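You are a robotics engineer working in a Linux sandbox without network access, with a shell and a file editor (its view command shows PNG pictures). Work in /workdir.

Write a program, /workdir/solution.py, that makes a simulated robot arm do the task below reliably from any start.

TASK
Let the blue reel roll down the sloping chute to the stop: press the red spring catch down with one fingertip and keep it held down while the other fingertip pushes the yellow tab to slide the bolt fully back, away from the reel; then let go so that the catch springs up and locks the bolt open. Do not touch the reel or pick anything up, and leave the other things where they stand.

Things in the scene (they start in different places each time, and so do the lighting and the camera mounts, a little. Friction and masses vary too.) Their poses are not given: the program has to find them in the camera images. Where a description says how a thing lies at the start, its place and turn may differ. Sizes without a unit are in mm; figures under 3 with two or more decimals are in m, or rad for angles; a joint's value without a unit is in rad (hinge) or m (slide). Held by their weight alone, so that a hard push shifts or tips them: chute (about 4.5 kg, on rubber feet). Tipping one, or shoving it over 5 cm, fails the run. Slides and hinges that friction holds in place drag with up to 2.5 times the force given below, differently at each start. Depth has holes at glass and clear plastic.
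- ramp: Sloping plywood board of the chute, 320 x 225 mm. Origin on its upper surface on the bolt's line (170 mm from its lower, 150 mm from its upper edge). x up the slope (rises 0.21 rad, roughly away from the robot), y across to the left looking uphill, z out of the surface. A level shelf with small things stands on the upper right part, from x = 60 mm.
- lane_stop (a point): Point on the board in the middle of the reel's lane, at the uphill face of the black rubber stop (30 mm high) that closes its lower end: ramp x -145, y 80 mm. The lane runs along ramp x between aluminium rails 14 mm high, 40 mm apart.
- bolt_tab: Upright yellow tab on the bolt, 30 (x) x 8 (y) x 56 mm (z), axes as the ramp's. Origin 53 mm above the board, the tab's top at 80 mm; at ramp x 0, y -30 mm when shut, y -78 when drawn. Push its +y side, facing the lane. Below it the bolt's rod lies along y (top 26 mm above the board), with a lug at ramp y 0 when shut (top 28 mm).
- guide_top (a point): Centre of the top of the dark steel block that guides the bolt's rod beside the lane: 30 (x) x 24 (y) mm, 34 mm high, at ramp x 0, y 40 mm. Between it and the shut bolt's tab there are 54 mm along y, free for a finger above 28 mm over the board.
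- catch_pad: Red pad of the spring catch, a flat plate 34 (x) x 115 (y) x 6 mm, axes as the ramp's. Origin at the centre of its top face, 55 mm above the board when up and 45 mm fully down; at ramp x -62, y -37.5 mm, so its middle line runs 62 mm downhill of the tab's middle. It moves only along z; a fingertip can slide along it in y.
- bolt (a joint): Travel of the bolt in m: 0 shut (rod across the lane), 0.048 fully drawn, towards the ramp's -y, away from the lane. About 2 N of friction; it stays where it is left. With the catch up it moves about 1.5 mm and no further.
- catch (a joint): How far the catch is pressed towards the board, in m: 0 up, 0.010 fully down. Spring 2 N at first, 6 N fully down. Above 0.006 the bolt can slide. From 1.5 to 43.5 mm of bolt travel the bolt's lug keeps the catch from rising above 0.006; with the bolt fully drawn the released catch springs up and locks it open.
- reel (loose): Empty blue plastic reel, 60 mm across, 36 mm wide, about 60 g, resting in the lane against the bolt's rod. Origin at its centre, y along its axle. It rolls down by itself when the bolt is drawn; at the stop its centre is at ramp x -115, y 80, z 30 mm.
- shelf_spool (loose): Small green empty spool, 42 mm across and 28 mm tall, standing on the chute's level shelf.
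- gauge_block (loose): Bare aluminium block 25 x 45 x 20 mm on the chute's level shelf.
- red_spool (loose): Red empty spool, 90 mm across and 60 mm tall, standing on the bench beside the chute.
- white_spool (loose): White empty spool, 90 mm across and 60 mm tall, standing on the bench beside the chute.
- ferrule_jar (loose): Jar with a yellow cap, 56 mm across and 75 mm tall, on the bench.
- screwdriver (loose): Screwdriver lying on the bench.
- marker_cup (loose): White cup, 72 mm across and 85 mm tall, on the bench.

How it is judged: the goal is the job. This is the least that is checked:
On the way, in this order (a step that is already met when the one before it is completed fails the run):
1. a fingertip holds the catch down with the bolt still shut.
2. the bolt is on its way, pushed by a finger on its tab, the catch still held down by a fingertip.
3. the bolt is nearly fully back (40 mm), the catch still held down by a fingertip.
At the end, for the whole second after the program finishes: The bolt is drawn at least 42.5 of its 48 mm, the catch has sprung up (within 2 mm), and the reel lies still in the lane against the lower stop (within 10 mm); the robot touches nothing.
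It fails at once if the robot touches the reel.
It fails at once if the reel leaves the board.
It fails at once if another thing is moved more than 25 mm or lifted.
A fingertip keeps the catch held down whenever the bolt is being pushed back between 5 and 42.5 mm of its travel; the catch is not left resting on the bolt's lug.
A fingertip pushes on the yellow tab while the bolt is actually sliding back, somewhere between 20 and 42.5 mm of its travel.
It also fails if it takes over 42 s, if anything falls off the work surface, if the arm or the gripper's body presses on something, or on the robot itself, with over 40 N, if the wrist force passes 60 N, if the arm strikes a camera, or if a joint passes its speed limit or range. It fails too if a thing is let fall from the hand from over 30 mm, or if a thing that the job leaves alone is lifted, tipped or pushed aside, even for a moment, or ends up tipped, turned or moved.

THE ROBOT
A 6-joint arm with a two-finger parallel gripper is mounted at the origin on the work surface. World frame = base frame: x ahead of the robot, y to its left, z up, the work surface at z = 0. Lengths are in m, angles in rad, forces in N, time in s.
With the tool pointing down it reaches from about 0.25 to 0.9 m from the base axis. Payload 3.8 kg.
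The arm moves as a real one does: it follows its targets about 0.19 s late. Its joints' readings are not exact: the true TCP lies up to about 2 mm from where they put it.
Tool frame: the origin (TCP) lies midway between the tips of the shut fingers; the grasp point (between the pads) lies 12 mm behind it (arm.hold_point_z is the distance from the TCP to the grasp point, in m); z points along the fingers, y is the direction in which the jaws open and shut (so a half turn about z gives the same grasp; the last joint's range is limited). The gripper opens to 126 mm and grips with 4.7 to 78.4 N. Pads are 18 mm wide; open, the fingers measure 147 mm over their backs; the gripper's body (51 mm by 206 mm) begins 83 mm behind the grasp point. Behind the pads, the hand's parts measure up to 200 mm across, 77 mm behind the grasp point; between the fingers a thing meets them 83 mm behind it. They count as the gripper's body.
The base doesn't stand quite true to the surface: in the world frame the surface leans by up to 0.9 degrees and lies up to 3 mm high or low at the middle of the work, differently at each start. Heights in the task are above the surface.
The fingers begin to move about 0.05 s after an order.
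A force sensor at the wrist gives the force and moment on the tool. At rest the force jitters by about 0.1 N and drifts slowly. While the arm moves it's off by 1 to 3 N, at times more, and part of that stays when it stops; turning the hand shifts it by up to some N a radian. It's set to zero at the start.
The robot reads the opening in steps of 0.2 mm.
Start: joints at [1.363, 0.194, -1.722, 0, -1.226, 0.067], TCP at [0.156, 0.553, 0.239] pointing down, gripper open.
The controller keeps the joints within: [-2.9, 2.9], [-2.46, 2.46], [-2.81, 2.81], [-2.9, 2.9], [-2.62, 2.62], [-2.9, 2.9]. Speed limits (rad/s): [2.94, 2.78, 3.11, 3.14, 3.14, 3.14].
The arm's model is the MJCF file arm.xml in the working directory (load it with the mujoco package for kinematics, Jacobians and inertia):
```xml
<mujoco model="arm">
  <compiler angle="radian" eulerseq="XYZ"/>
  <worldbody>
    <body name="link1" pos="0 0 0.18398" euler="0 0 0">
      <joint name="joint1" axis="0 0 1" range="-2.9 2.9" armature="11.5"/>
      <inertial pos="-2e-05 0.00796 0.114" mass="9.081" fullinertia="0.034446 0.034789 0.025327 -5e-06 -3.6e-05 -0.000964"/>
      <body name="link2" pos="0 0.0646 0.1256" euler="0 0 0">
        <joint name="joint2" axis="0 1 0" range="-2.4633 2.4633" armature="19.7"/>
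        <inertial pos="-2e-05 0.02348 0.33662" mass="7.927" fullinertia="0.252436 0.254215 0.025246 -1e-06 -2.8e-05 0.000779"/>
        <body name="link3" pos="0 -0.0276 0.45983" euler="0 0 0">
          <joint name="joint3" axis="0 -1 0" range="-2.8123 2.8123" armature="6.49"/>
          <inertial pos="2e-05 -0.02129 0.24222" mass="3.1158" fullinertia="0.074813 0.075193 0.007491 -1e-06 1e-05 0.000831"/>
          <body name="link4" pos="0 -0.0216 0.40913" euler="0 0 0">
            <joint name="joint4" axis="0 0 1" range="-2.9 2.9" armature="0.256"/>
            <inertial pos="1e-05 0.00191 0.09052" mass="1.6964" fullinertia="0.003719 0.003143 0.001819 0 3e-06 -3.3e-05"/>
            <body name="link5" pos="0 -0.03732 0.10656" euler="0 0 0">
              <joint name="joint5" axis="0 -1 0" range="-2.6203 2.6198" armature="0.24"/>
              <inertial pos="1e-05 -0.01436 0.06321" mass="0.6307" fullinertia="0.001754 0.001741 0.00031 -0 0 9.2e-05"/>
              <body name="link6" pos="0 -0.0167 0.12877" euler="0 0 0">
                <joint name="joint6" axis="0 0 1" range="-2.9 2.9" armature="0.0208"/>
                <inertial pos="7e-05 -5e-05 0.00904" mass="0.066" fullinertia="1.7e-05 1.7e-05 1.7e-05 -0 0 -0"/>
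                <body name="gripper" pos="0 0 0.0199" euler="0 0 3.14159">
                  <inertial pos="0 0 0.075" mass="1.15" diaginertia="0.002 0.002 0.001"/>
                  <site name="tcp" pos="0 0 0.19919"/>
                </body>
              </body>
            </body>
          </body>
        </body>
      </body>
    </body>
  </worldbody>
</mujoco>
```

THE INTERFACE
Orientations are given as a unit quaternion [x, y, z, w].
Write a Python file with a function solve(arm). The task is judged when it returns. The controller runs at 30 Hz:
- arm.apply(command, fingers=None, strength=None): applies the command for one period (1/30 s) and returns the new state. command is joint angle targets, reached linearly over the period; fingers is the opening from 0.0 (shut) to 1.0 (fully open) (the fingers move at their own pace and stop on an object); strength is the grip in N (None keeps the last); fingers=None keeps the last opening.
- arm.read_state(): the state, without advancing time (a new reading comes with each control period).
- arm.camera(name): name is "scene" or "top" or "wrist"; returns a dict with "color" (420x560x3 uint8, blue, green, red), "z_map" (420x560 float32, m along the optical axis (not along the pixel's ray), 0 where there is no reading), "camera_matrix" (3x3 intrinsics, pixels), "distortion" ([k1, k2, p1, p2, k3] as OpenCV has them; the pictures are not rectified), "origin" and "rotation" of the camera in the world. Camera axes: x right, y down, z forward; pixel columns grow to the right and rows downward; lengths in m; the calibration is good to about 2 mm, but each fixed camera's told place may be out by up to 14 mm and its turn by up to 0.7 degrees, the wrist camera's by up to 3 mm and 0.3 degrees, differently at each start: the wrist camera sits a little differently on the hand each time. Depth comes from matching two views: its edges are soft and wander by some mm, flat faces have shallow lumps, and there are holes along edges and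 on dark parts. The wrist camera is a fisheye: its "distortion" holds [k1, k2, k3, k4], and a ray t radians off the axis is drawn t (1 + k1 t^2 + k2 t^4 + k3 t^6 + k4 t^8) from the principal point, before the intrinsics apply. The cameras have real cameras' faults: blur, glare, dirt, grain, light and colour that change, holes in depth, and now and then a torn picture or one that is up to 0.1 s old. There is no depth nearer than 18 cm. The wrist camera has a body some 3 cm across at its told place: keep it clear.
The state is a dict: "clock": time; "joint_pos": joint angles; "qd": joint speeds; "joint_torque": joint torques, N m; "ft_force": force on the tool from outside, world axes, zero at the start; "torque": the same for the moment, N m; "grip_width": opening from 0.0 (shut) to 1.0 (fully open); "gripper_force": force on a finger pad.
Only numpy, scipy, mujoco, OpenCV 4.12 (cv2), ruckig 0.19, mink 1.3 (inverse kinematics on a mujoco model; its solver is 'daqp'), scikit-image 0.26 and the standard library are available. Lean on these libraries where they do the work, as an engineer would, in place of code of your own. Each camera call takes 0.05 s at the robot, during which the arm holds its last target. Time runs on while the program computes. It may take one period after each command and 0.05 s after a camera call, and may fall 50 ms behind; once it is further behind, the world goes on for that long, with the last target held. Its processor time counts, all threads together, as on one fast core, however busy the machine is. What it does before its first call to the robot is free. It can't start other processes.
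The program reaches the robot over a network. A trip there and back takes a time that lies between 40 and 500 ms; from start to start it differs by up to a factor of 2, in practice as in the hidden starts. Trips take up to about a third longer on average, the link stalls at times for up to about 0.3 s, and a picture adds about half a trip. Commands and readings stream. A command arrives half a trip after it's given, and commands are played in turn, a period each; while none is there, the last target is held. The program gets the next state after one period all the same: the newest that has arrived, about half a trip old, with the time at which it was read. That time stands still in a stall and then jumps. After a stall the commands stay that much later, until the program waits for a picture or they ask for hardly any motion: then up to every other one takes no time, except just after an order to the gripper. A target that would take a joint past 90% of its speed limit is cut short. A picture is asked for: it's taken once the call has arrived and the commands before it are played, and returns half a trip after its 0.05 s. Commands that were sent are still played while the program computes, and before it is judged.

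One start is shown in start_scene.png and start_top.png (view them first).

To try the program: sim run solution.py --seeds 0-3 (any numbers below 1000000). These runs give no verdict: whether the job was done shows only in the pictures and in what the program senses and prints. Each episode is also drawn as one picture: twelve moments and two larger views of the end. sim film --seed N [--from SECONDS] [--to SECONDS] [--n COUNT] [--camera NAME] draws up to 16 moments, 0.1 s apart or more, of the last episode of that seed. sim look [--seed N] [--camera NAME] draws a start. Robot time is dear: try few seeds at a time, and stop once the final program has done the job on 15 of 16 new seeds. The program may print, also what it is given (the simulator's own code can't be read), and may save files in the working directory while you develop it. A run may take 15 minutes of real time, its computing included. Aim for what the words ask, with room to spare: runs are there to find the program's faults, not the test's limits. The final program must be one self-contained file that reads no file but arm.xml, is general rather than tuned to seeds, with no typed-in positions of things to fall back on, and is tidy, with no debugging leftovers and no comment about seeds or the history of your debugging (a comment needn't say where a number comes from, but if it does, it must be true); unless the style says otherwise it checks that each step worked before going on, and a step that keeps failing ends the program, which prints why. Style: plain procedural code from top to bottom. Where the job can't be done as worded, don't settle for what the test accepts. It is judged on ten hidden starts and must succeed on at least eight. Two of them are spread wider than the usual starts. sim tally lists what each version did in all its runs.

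View /workdir/start_scene.png

View /workdir/start_top.png

```bash
cd /workdir; ls -la; sim --help; cat arm.xml | head -5; nproc
```

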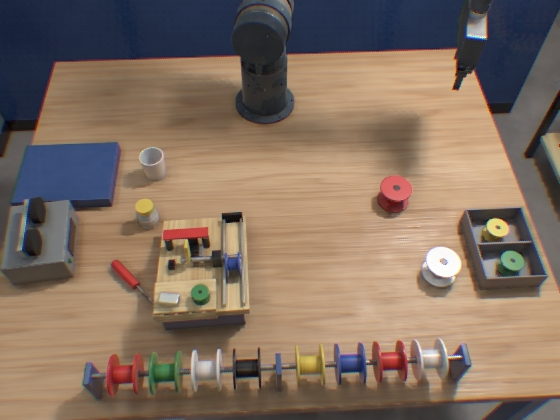

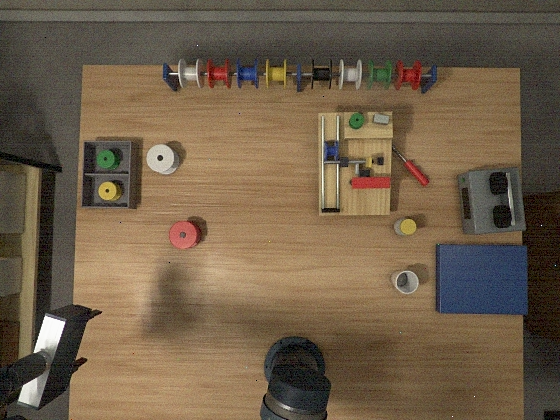

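```text
total 760
drwxr-xr-x  3 agent agent   4096 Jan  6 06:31 .
drwxr-xr-x 23 root  root    4096 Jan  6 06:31 ..
-rw-r--r--  1 agent agent   2088 Jan  1  1970 arm.xml
drwxr-xr-x  2 agent agent   4096 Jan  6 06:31 pics
-rw-r--r--  1 agent agent 271022 Jan  1  1970 start_scene.png
-rw-r--r--  1 agent agent 484856 Jan  1  1970 start_top.png
usage: sim [-h] {run,look,film,tally} ...

positional arguments:
  {run,look,film,tally}

options:
  -h, --help            show this help message and exit
<mujoco model="arm">
  <compiler angle="radian" eulerseq="XYZ"/>
  <worldbody>
    <body name="link1" pos="0 0 0.18398" euler="0 0 0">
      <joint name="joint1" axis="0 0 1" range="-2.9 2.9" armature="11.5"/>
4
```

```bash
cd /workdir; for c in run look film tally; do sim $c --help; done; for s in 1 2 3 4 5 6; do sim look --seed $s --camera top; done; sim look --seed 1 --camera wrist; ls pics
```

```text
usage: sim run [-h] [--seeds SEEDS] [--film] program

positional arguments:
  program

options:
  -h, --help     show this help message and exit
  --seeds SEEDS
  --film
usage: sim look [-h] [--seed SEED] [--camera CAMERA]

options:
  -h, --help       show this help message and exit
  --seed SEED
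  --camera CAMERA
usage: sim film [-h] [--seed SEED] [--from START] [--to STOP] [--n N]
                [--camera CAMERA]

options:
  -h, --help       show this help message and exit
  --seed SEED
  --from START
  --to STOP
  --n N
  --camera CAMERA
usage: sim tally [-h] [program]

positional arguments:
  program

options:
  -h, --help  show this help message and exit
picture: /workdir/pics/look_1.png
picture: /workdir/pics/look_2.png
picture: /workdir/pics/look_3.png
picture: /workdir/pics/look_4.png
picture: /workdir/pics/look_5.png
picture: /workdir/pics/look_6.png
picture: /workdir/pics/look_7.png
look_1.png
look_2.png
look_3.png
look_4.png
look_5.png
look_6.png
look_7.png
```

```bash
cd /workdir; python3 -c "
import cv2,numpy as np
I=[cv2.imread(f'pics/look_{i}.png') for i in range(1,8)]
print([i.shape for i in I])
I=[cv2.resize(i,(560,420)) for i in I]
I+= [I[0]*0]*2
cv2.imwrite('m.png',np.vstack([np.hstack(I[i:i+3]) for i in (0,3,6)]))"
```

View /workdir/m.png

```text
[(420, 560, 3), (420, 560, 3), (420, 560, 3), (420, 560, 3), (420, 560, 3), (420, 560, 3), (420, 560, 3)]
```

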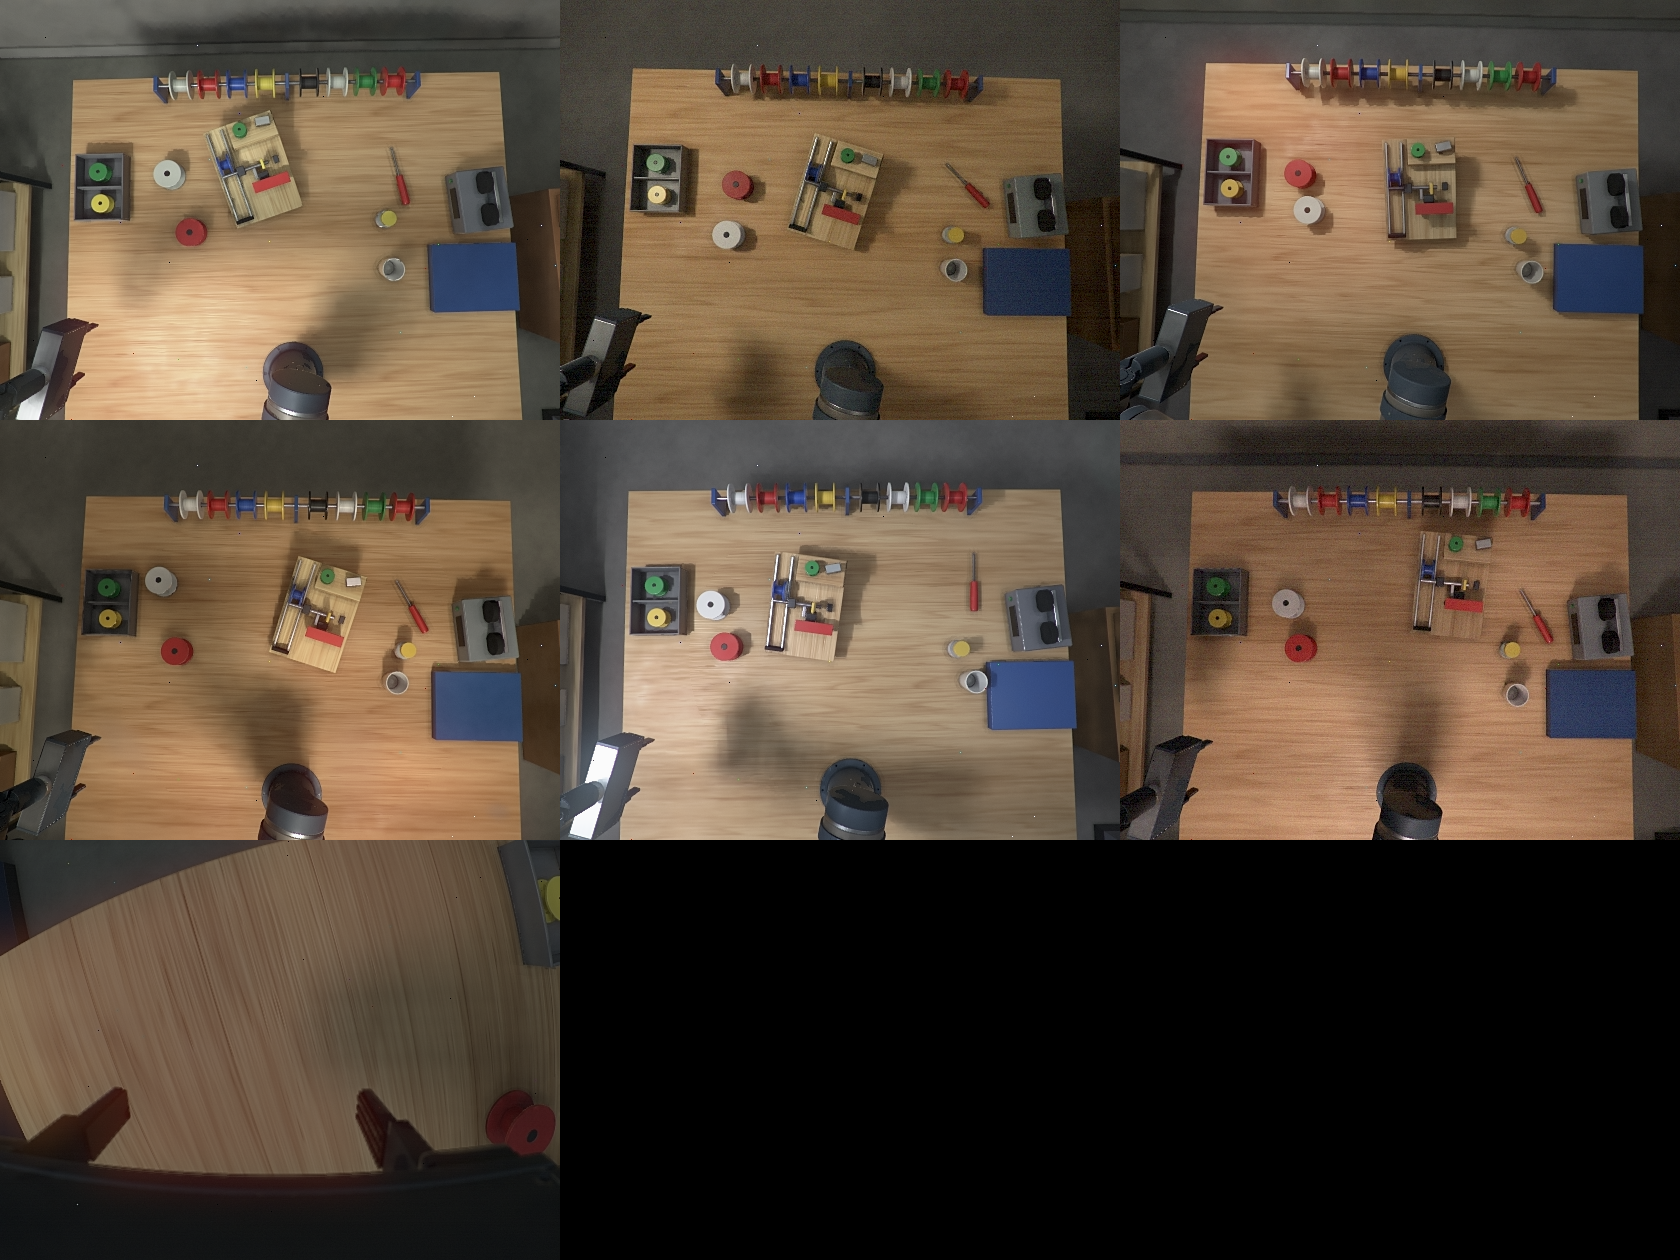

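```bash
cd /workdir; mkdir -p data; cat > dump.py <<'E'
import pickle,time,numpy as np
def solve(arm):
    s=arm.read_state(); print(s, arm.hold_point_z, [a for a in dir(arm) if a[0]!='_'])
    d={'s':s}
    for n in ('top','scene','wrist'):
        d[n]=arm.camera(n); print(n,{k:v for k,v in d[n].items() if k not in('color','z_map')}, arm.read_state()['clock'])
    pickle.dump(d,open('data/start_%d.pkl'%(time.time()*1000),'wb'))
E
sim run dump.py --seeds 0-2; ls data
```

```text
seed 0: ran (1.79 s)
  peaks (forces smoothed over 0.04 s; joint_speed as a share of its limit): {'wrist_N': 0.07, 'joint_speed': 0.0}
  printed:
    {'clock': 0.0, 'joint_pos': array([ 1.36319924e+00,  1.94216482e-01, -1.72335102e+00,  7.68208134e-05,
           -1.22569655e+00,  6.71945874e-02]), 'qd': array([ 0.00016559, -0.00035715,  0.01092783, -0.00011597, -0.00185461,
           -0.00038118]), 'joint_torque': array([-1.24566956e-03, -3.45637971e+01,  3.43262069e+01, -9.01109426e-01,
           -3.83185389e-02,  7.31282325e-03]), 'ft_force': array([0., 0., 0.]), 'torque': array([-4.41592719e-05, -6.21335064e-04,  3.75852042e-04]), 'gripper_force': 0.0, 'grip_width': 1.0002774254914395} 0.0115 ['Unreachable', 'apply', 'camera', 'hold_point_z', 'read_state']
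    top {'camera_matrix': array([[377.475     ,   0.        , 287.94083333],
           [  0.        , 377.06666667, 210.025     ],
           [  0.        ,   0.        ,   1.        ]]), 'distortion': array([-5.457e-02,  6.415e-02,  2.800e-04, -1.000e-05, -2.073e-02]), 'origin': array([ 0.45859745, -0.0081603 ,  1.24812384]), 'rotation': array([-0.70205962,  0.71142755, -0.01980579,  0.02430746])} 0.125
    scene {'camera_matrix': array([[539.58333333,   0.        , 279.5       ],
           [  0.        , 539.58333333, 209.5       ],
           [  0.        ,   0.        ,   1.        ]]), 'distortion': array([0., 0., 0., 0., 0.]), 'origin': array([ 1.34993285, -0.04594674,  1.29745811]), 'rotation': array([ 0.68848024,  0.65815647, -0.20343959, -0.22679804])} 0.2667
    wrist {'camera_matrix': array([[366.8875,   0.    , 279.5   ],
           [  0.    , 366.625 , 209.5   ],
           [  0.    ,   0.    ,   1.    ]]), 'distortion': array([-0.012,  0.   ,  0.   ,  0.   ]), 'origin': array([0.19658275, 0.62243822, 0.4154211 ]), 'rotation': array([ 0.98192982, -0.1366314 , -0.01754371,  0.12976096])} 0.45
seed 1: ran (1.73 s)
  peaks (forces smoothed over 0.04 s; joint_speed as a share of its limit): {'wrist_N': 0.04, 'joint_speed': 0.0}
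  printed:
    {'clock': 0.0, 'joint_pos': array([ 1.36320898e+00,  1.94213693e-01, -1.72382750e+00,  7.69924770e-05,
           -1.22569961e+00,  6.72013159e-02]), 'qd': array([-4.97363106e-05,  1.91916024e-04, -8.24149330e-04,  3.20572055e-04,
            1.36361298e-03,  6.27868165e-04]), 'joint_torque': array([-4.28077816e-01, -3.40865980e+01,  2.34830768e+01, -9.29954051e-01,
            1.90804022e-02,  1.70599674e-02]), 'ft_force': array([0., 0., 0.]), 'torque': array([0.00720163, 0.00480081, 0.00271365]), 'gripper_force': 0.0, 'grip_width': 1.0002774254914395} 0.0115 ['Unreachable', 'apply', 'camera', 'hold_point_z', 'read_state']
    top {'camera_matrix': array([[377.475     ,   0.        , 287.94083333],
           [  0.        , 377.06666667, 210.025     ],
           [  0.        ,   0.        ,   1.        ]]), 'distortion': array([-5.457e-02,  6.415e-02,  2.800e-04, -1.000e-05, -2.073e-02]), 'origin': array([0.44653671, 0.01688963, 1.26111047]), 'rotation': array([-0.69961705,  0.71386308, -0.01950071,  0.0235628 ])} 0.1083
    scene {'camera_matrix': array([[539.58333333,   0.        , 279.5       ],
           [  0.        , 539.58333333, 209.5       ],
           [  0.        ,   0.        ,   1.        ]]), 'distortion': array([0., 0., 0., 0., 0.]), 'origin': array([ 1.37128893, -0.05316748,  1.23880598]), 'rotation': array([ 0.69684993,  0.64476451, -0.21011756, -0.23351553])} 0.25
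    wrist {'camera_matrix': array([[366.8875,   0.    , 279.5   ],
           [  0.    , 366.625 , 209.5   ],
           [  0.    ,   0.    ,   1.    ]]), 'distortion': array([-0.012,  0.   ,  0.   ,  0.   ]), 'origin': array([0.19645899, 0.62190558, 0.41454068]), 'rotation': array([ 0.98182724, -0.13662007, -0.01759845,  0.13053932])} 0.4083
seed 2: ran (1.87 s)
  peaks (forces smoothed over 0.04 s; joint_speed as a share of its limit): {'wrist_N': 0.03, 'joint_speed': 0.0}
  printed:
    {'clock': 0.0, 'joint_pos': array([ 1.36320201e+00,  1.94225544e-01, -1.72381825e+00,  7.57709550e-05,
           -1.22569668e+00,  6.72033917e-02]), 'qd': array([-2.69553091e-04, -2.57309222e-04,  4.48097177e-04,  5.24796695e-05,
            3.62670719e-04, -6.07820469e-04]), 'joint_torque': array([ 9.61749211e-02, -5.16233406e+01,  2.33183902e+01, -8.93945996e-01,
           -4.10562996e-02, -1.32402895e-02]), 'ft_force': array([0., 0., 0.]), 'torque': array([-0.00011055,  0.00104624,  0.00078896]), 'gripper_force': 0.0, 'grip_width': 1.0002774254914395} 0.0115 ['Unreachable', 'apply', 'camera', 'hold_point_z', 'read_state']
    top {'camera_matrix': array([[377.475     ,   0.        , 287.94083333],
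           [  0.        , 377.06666667, 210.025     ],
           [  0.        ,   0.        ,   1.        ]]), 'distortion': array([-5.457e-02,  6.415e-02,  2.800e-04, -1.000e-05, -2.073e-02]), 'origin': array([0.44595483, 0.01572236, 1.27384107]), 'rotation': array([ 0.71144127, -0.70172298,  0.03093253, -0.02189416])} 0.225
    scene {'camera_matrix': array([[539.58333333,   0.        , 279.5       ],
           [  0.        , 539.58333333, 209.5       ],
           [  0.        ,   0.        ,   1.        ]]), 'distortion': array([0., 0., 0., 0., 0.]), 'origin': array([ 1.36296471, -0.03576854,  1.27448493]), 'rotation': array([ 0.6894655 ,  0.65776063, -0.20756789, -0.22114214])} 0.375
    wrist {'camera_matrix': array([[366.8875,   0.    , 279.5   ],
           [  0.    , 366.625 , 209.5   ],
           [  0.    ,   0.    ,   1.    ]]), 'distortion': array([-0.012,  0.   ,  0.   ,  0.   ]), 'origin': array([0.19645973, 0.62190839, 0.41453708]), 'rotation': array([ 0.9818267 , -0.13662482, -0.01759739,  0.13053856])} 0.5333
3 run
start_1799217113167.pkl
start_1799217113270.pkl
start_1799217113749.pkl
```

```bash
cd /workdir; cat > a1.py <<'E'
import pickle,glob,numpy as np,cv2,mujoco
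from scipy.spatial.transform import Rotation as Ro
np.set_printoptions(precision=4,suppress=True)
m=mujoco.MjModel.from_xml_path('arm.xml');D=mujoco.MjData(m)
rows=[]
for f in sorted(glob.glob('data/start*')):
    d=pickle.load(open(f,'rb'))
    D.qpos[:]=d['s']['joint_pos'];mujoco.mj_kinematics(m,D)
    p=D.site_xpos[0];R=D.site_xmat[0].reshape(3,3)
    w=d['wrist'];print(p,R,'\ncam',R.T@(w['origin']-p),R.T@Ro.from_quat(w['rotation']).as_matrix())
    r=[]
    for n,(a,b) in (('top',(1.0,1.3)),('wrist',(.15,.6))):
        r+=[d[n]['color'],cv2.applyColorMap(np.clip((d[n]['z_map']-a)/(b-a)*255,0,255).astype('u1'),cv2.COLORMAP_TURBO)]
    rows.append(np.hstack(r))
cv2.imwrite('m.png',np.vstack(rows))
E
python3 a1.py
```

View /workdir/m.png

```text
[0.1558 0.5527 0.2374] [[ 0.2714  0.9625 -0.0005]
 [ 0.9625 -0.2714 -0.0021]
 [-0.0021  0.0001 -1.    ]] 
cam [ 0.0773  0.0203 -0.1773] [[-0.0016 -0.9659 -0.2591]
 [ 1.     -0.0018  0.0006]
 [-0.001  -0.2591  0.9659]]
[0.1558 0.5527 0.2374] [[ 0.2714  0.9625 -0.0005]
 [ 0.9625 -0.2714 -0.0021]
 [-0.0021  0.0001 -1.    ]] 
cam [ 0.0773  0.0203 -0.1773] [[-0.0016 -0.9659 -0.2591]
 [ 1.     -0.0018  0.0006]
 [-0.001  -0.2591  0.9659]]
[0.1559 0.5529 0.2376] [[ 0.2714  0.9625 -0.0004]
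 [ 0.9625 -0.2714 -0.0016]
 [-0.0017  0.     -1.    ]] 
cam [ 0.0777  0.0203 -0.1779] [[-0.0016 -0.9661 -0.258 ]
 [ 1.     -0.0018  0.0005]
 [-0.001  -0.258   0.9661]]
```

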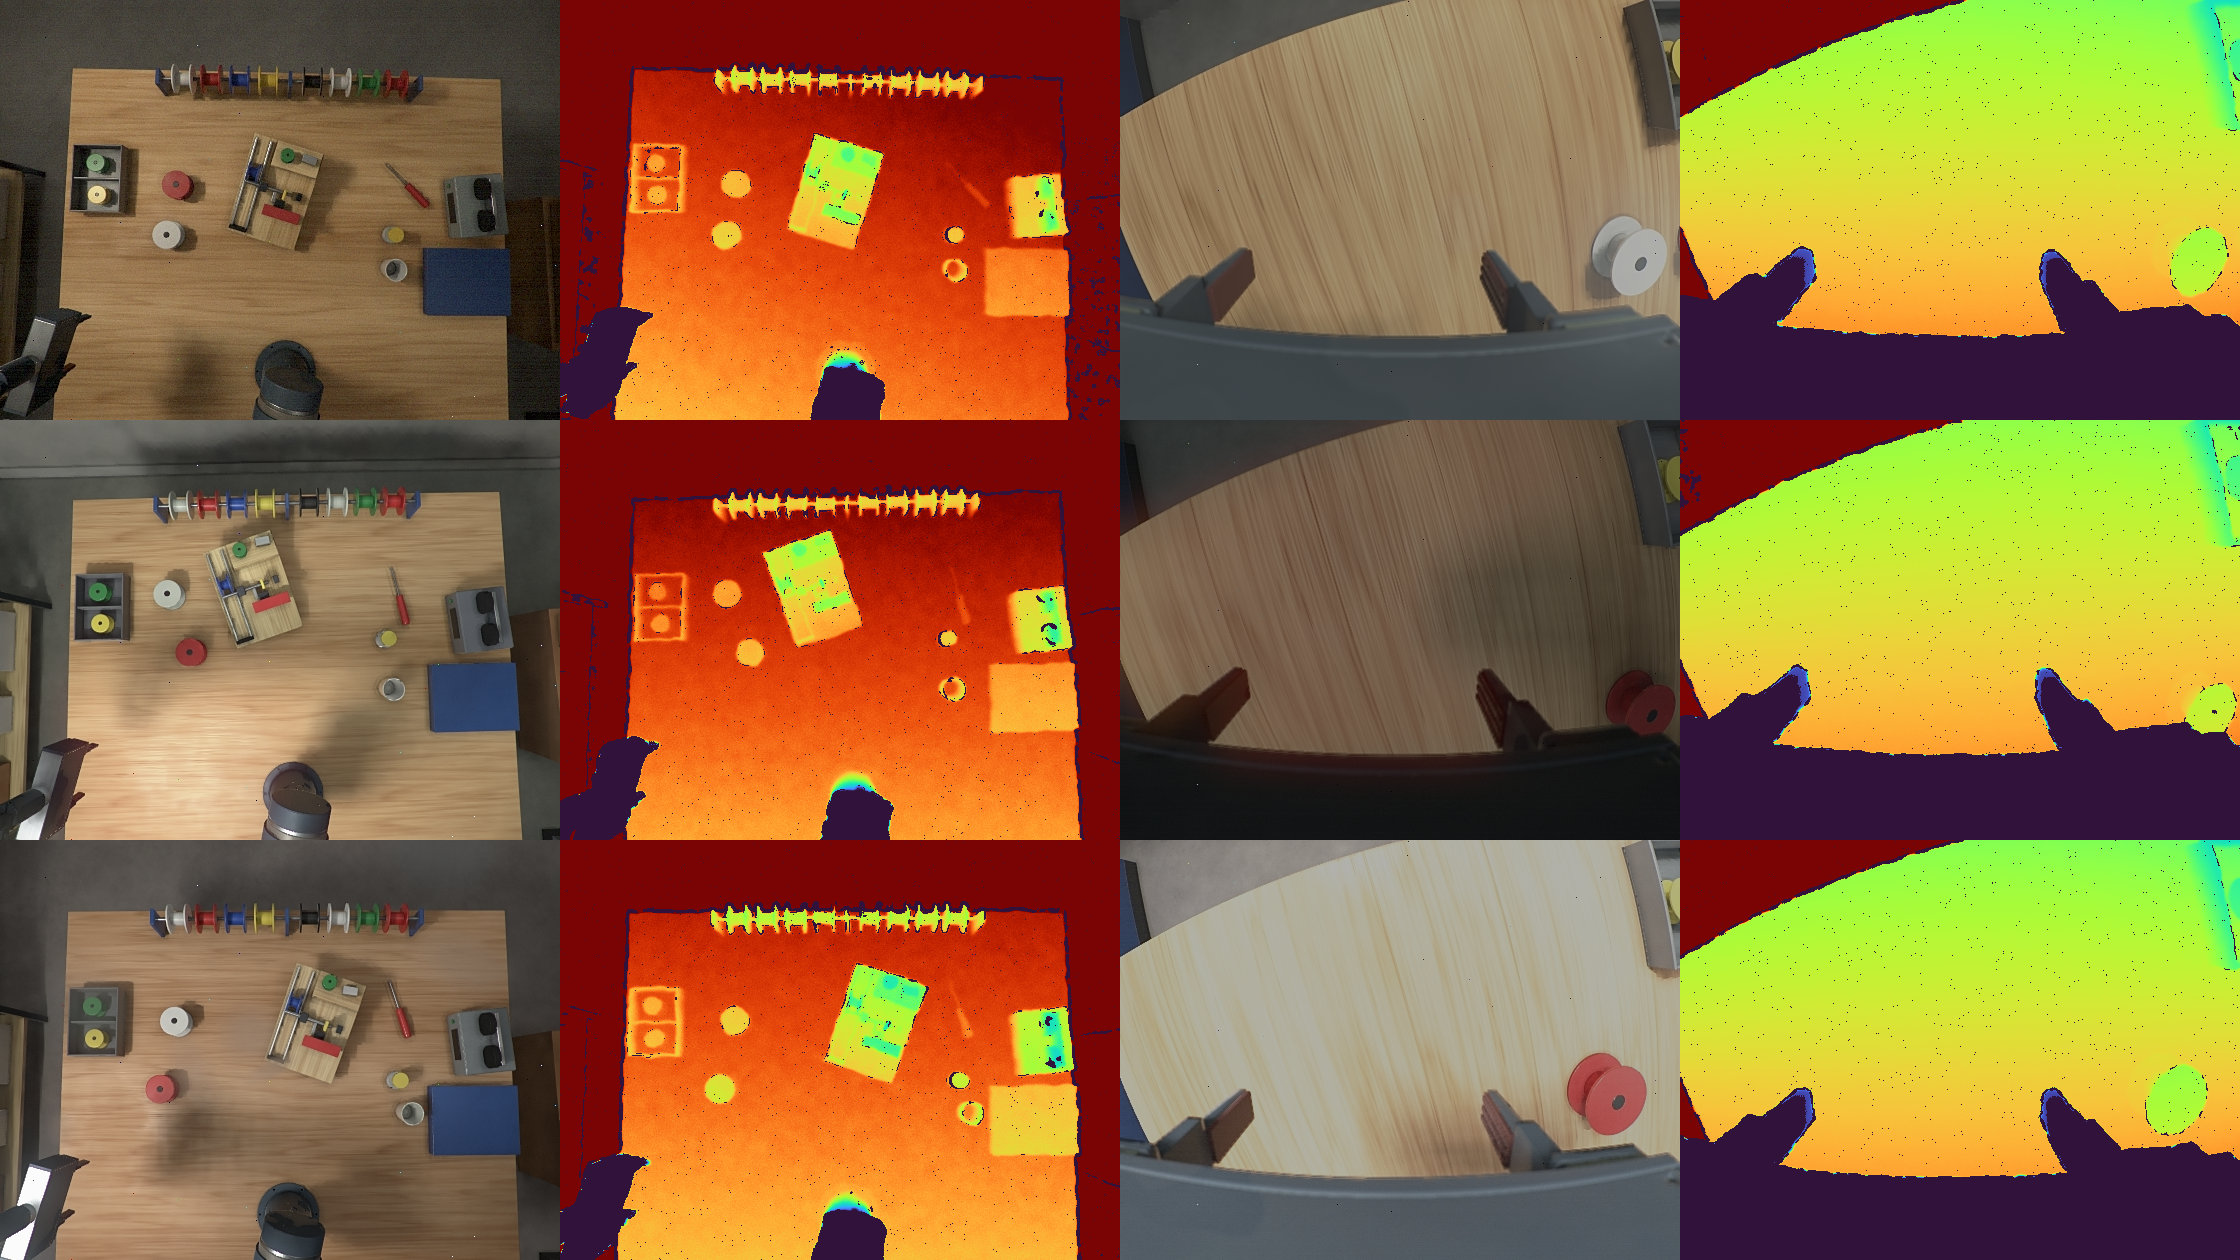

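```bash
cd /workdir; cat > base.py <<'E'
import cv2, mink, mujoco, numpy as np, ruckig
from types import SimpleNamespace
from scipy.spatial.transform import Rotation
DT=1/30
SLOPE=0.21
PAD_CENTRE=np.array([-0.062,-0.0375,0.055]); PAD_SIZE=np.array([0.034,0.115])
MODEL=mujoco.MjModel.from_xml_path("arm.xml")
def make_pose(R,p):
    T=np.eye(4);T[:3,:3]=R;T[:3,3]=p;return T
def to_frame(T,pts): return (pts-T[:3,3])@T[:3,:3]
def from_frame(T,pts): return pts@T[:3,:3].T+T[:3,3]
CONFIG=mink.Configuration(MODEL)
TASK=mink.FrameTask("tcp","site",position_cost=1.0,orientation_cost=0.3)
def fk(q):
    CONFIG.update(q); return CONFIG.get_transform_frame_to_world("tcp","site").as_matrix()
def ik(T,q):
    CONFIG.update(q); TASK.set_target(mink.SE3.from_matrix(T))
    for _ in range(60):
        if np.linalg.norm(TASK.compute_error(CONFIG))<2e-5: return CONFIG.q.copy()
        v=mink.solve_ik(CONFIG,[TASK],1.0,"daqp",damping=1e-6)
        CONFIG.integrate_inplace(v,min(1,0.4/np.abs(v).max()))
    raise RuntimeError("ik")
def profile(a,b,v,acc):
    n=len(a); inp=ruckig.InputParameter(n); inp.current_position=list(a); inp.target_position=list(b)
    inp.max_velocity=[v]*n; inp.max_acceleration=[acc]*n; inp.max_jerk=[acc*6]*n
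    inp.synchronization=ruckig.Synchronization.Phase
    tr=ruckig.Trajectory(n); ruckig.Ruckig(n).calculate(inp,tr)
    return [np.array(tr.at_time(min(t,tr.duration))[0]) for t in np.arange(DT,tr.duration+DT,DT)]
def rays(img,fish):
    h,w=img['z_map'].shape
    uv=np.stack(np.meshgrid(np.arange(w),np.arange(h)),-1).reshape(-1,1,2).astype(float)
    f=cv2.fisheye.undistortPoints if fish else cv2.undistortPoints
    xy=f(uv,img['camera_matrix'],np.asarray(img['distortion'],float)).reshape(h,w,2)
    return np.dstack([xy,np.ones((h,w))])@Rotation.from_quat(img['rotation']).as_matrix().T
def coarse(img):
    P=img['origin']+rays(img,False)*img['z_map'][...,None]
    hsv=cv2.cvtColor(cv2.GaussianBlur(img['color'],(3,3),0),cv2.COLOR_BGR2HSV)
    red=((hsv[...,0]<7)|(hsv[...,0]>168))&(hsv[...,1]>110)&(img['z_map']>0)&(P[...,2]>0.06)&(P[...,2]<.25)
    n,lab=cv2.connectedComponents(red.astype('u1'))
    best=None
    for i in range(1,n):
        p=P[lab==i]
        if len(p)<100: continue
        c=p.mean(0); w,v=np.linalg.eigh(np.cov(p[:,:2].T)); size=np.sqrt(12*w)
        e=np.abs(size-PAD_SIZE).sum(); print(c,size)
        if best is None or e<best[0]: best=e,c,v[:,0]*np.sign(v[0,0])
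    e,c,x=best
    R=Rotation.from_euler('ZY',[np.arctan2(x[1],x[0]),-SLOPE]).as_matrix()
    return make_pose(R,c-R@PAD_CENTRE)
HAND=np.array([[0,1,0],[1,0,0],[0,0,-1.]])
def hand(ramp,p): return ramp@make_pose(HAND,p)
E
cat > t.py <<'E'
from base import *
import pickle,glob,time
np.set_printoptions(precision=3,suppress=True)
for f in sorted(glob.glob('data/start*')):
    d=pickle.load(open(f,'rb'))
    for n in('top','scene'):
        t=time.time();r=coarse(d[n]);print(n,r[:3,3],r[:3,0],time.time()-t)
    t=time.time();print(ik(hand(r,[-.04,-.115,.15]),d['s']['joint_pos']),time.time()-t)
E
python3 t.py
```

```text
[0.947 0.253 0.123] [0.056 0.068]
[ 0.945 -0.343  0.117] [0.062 0.08 ]
[0.614 0.36  0.076] [0.073 0.077]
[0.52  0.024 0.133] [0.032 0.109]
top [0.6   0.039 0.093] [ 0.937 -0.279  0.208] 0.056290388107299805
[0.51  0.04  0.115] [0.054 0.107]
[0.467 0.171 0.072] [0.02  0.047]
[0.604 0.376 0.065] [0.066 0.075]
[0.94  0.267 0.107] [0.051 0.077]
[ 0.942 -0.331  0.099] [0.06  0.073]
scene [0.591 0.042 0.074] [ 0.882 -0.423  0.208] 0.03642559051513672
[ 0.094 -0.13  -2.139 -0.132 -0.955 -0.962] 0.0027527809143066406
[ 0.924 -0.322  0.093] [0.059 0.079]
[0.924 0.272 0.1  ] [0.054 0.069]
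[0.605 0.073 0.118] [0.036 0.11 ]
[0.45  0.337 0.062] [0.06  0.081]
top [0.662 0.131 0.077] [0.932 0.295 0.208] 0.033019065856933594
[0.619 0.057 0.113] [0.035 0.113]
[0.953 0.259 0.096] [0.051 0.071]
[ 0.951 -0.342  0.093] [0.06  0.075]
scene [0.676 0.115 0.072] [0.931 0.3   0.208] 0.031209707260131836
[-0.     0.226 -1.75   0.078 -0.966 -1.92 ] 0.0019085407257080078
[0.944 0.249 0.112] [0.057 0.073]
[ 0.94  -0.345  0.103] [0.062 0.082]
[ 0.542 -0.1    0.126] [0.035 0.111]
[0.417 0.403 0.069] [0.075 0.078]
top [ 0.623 -0.091  0.085] [ 0.914 -0.348  0.208] 0.028783798217773438
[0.397 0.405 0.082] [0.069 0.086]
[ 0.522 -0.095  0.136] [0.037 0.111]
[0.936 0.256 0.125] [0.057 0.072]
[ 0.931 -0.342  0.114] [0.063 0.08 ]
scene [ 0.603 -0.086  0.096] [ 0.914 -0.347  0.208] 0.02856278419494629
[-0.236 -0.06  -2.021 -0.032 -0.973 -1.428] 0.002037525177001953
```

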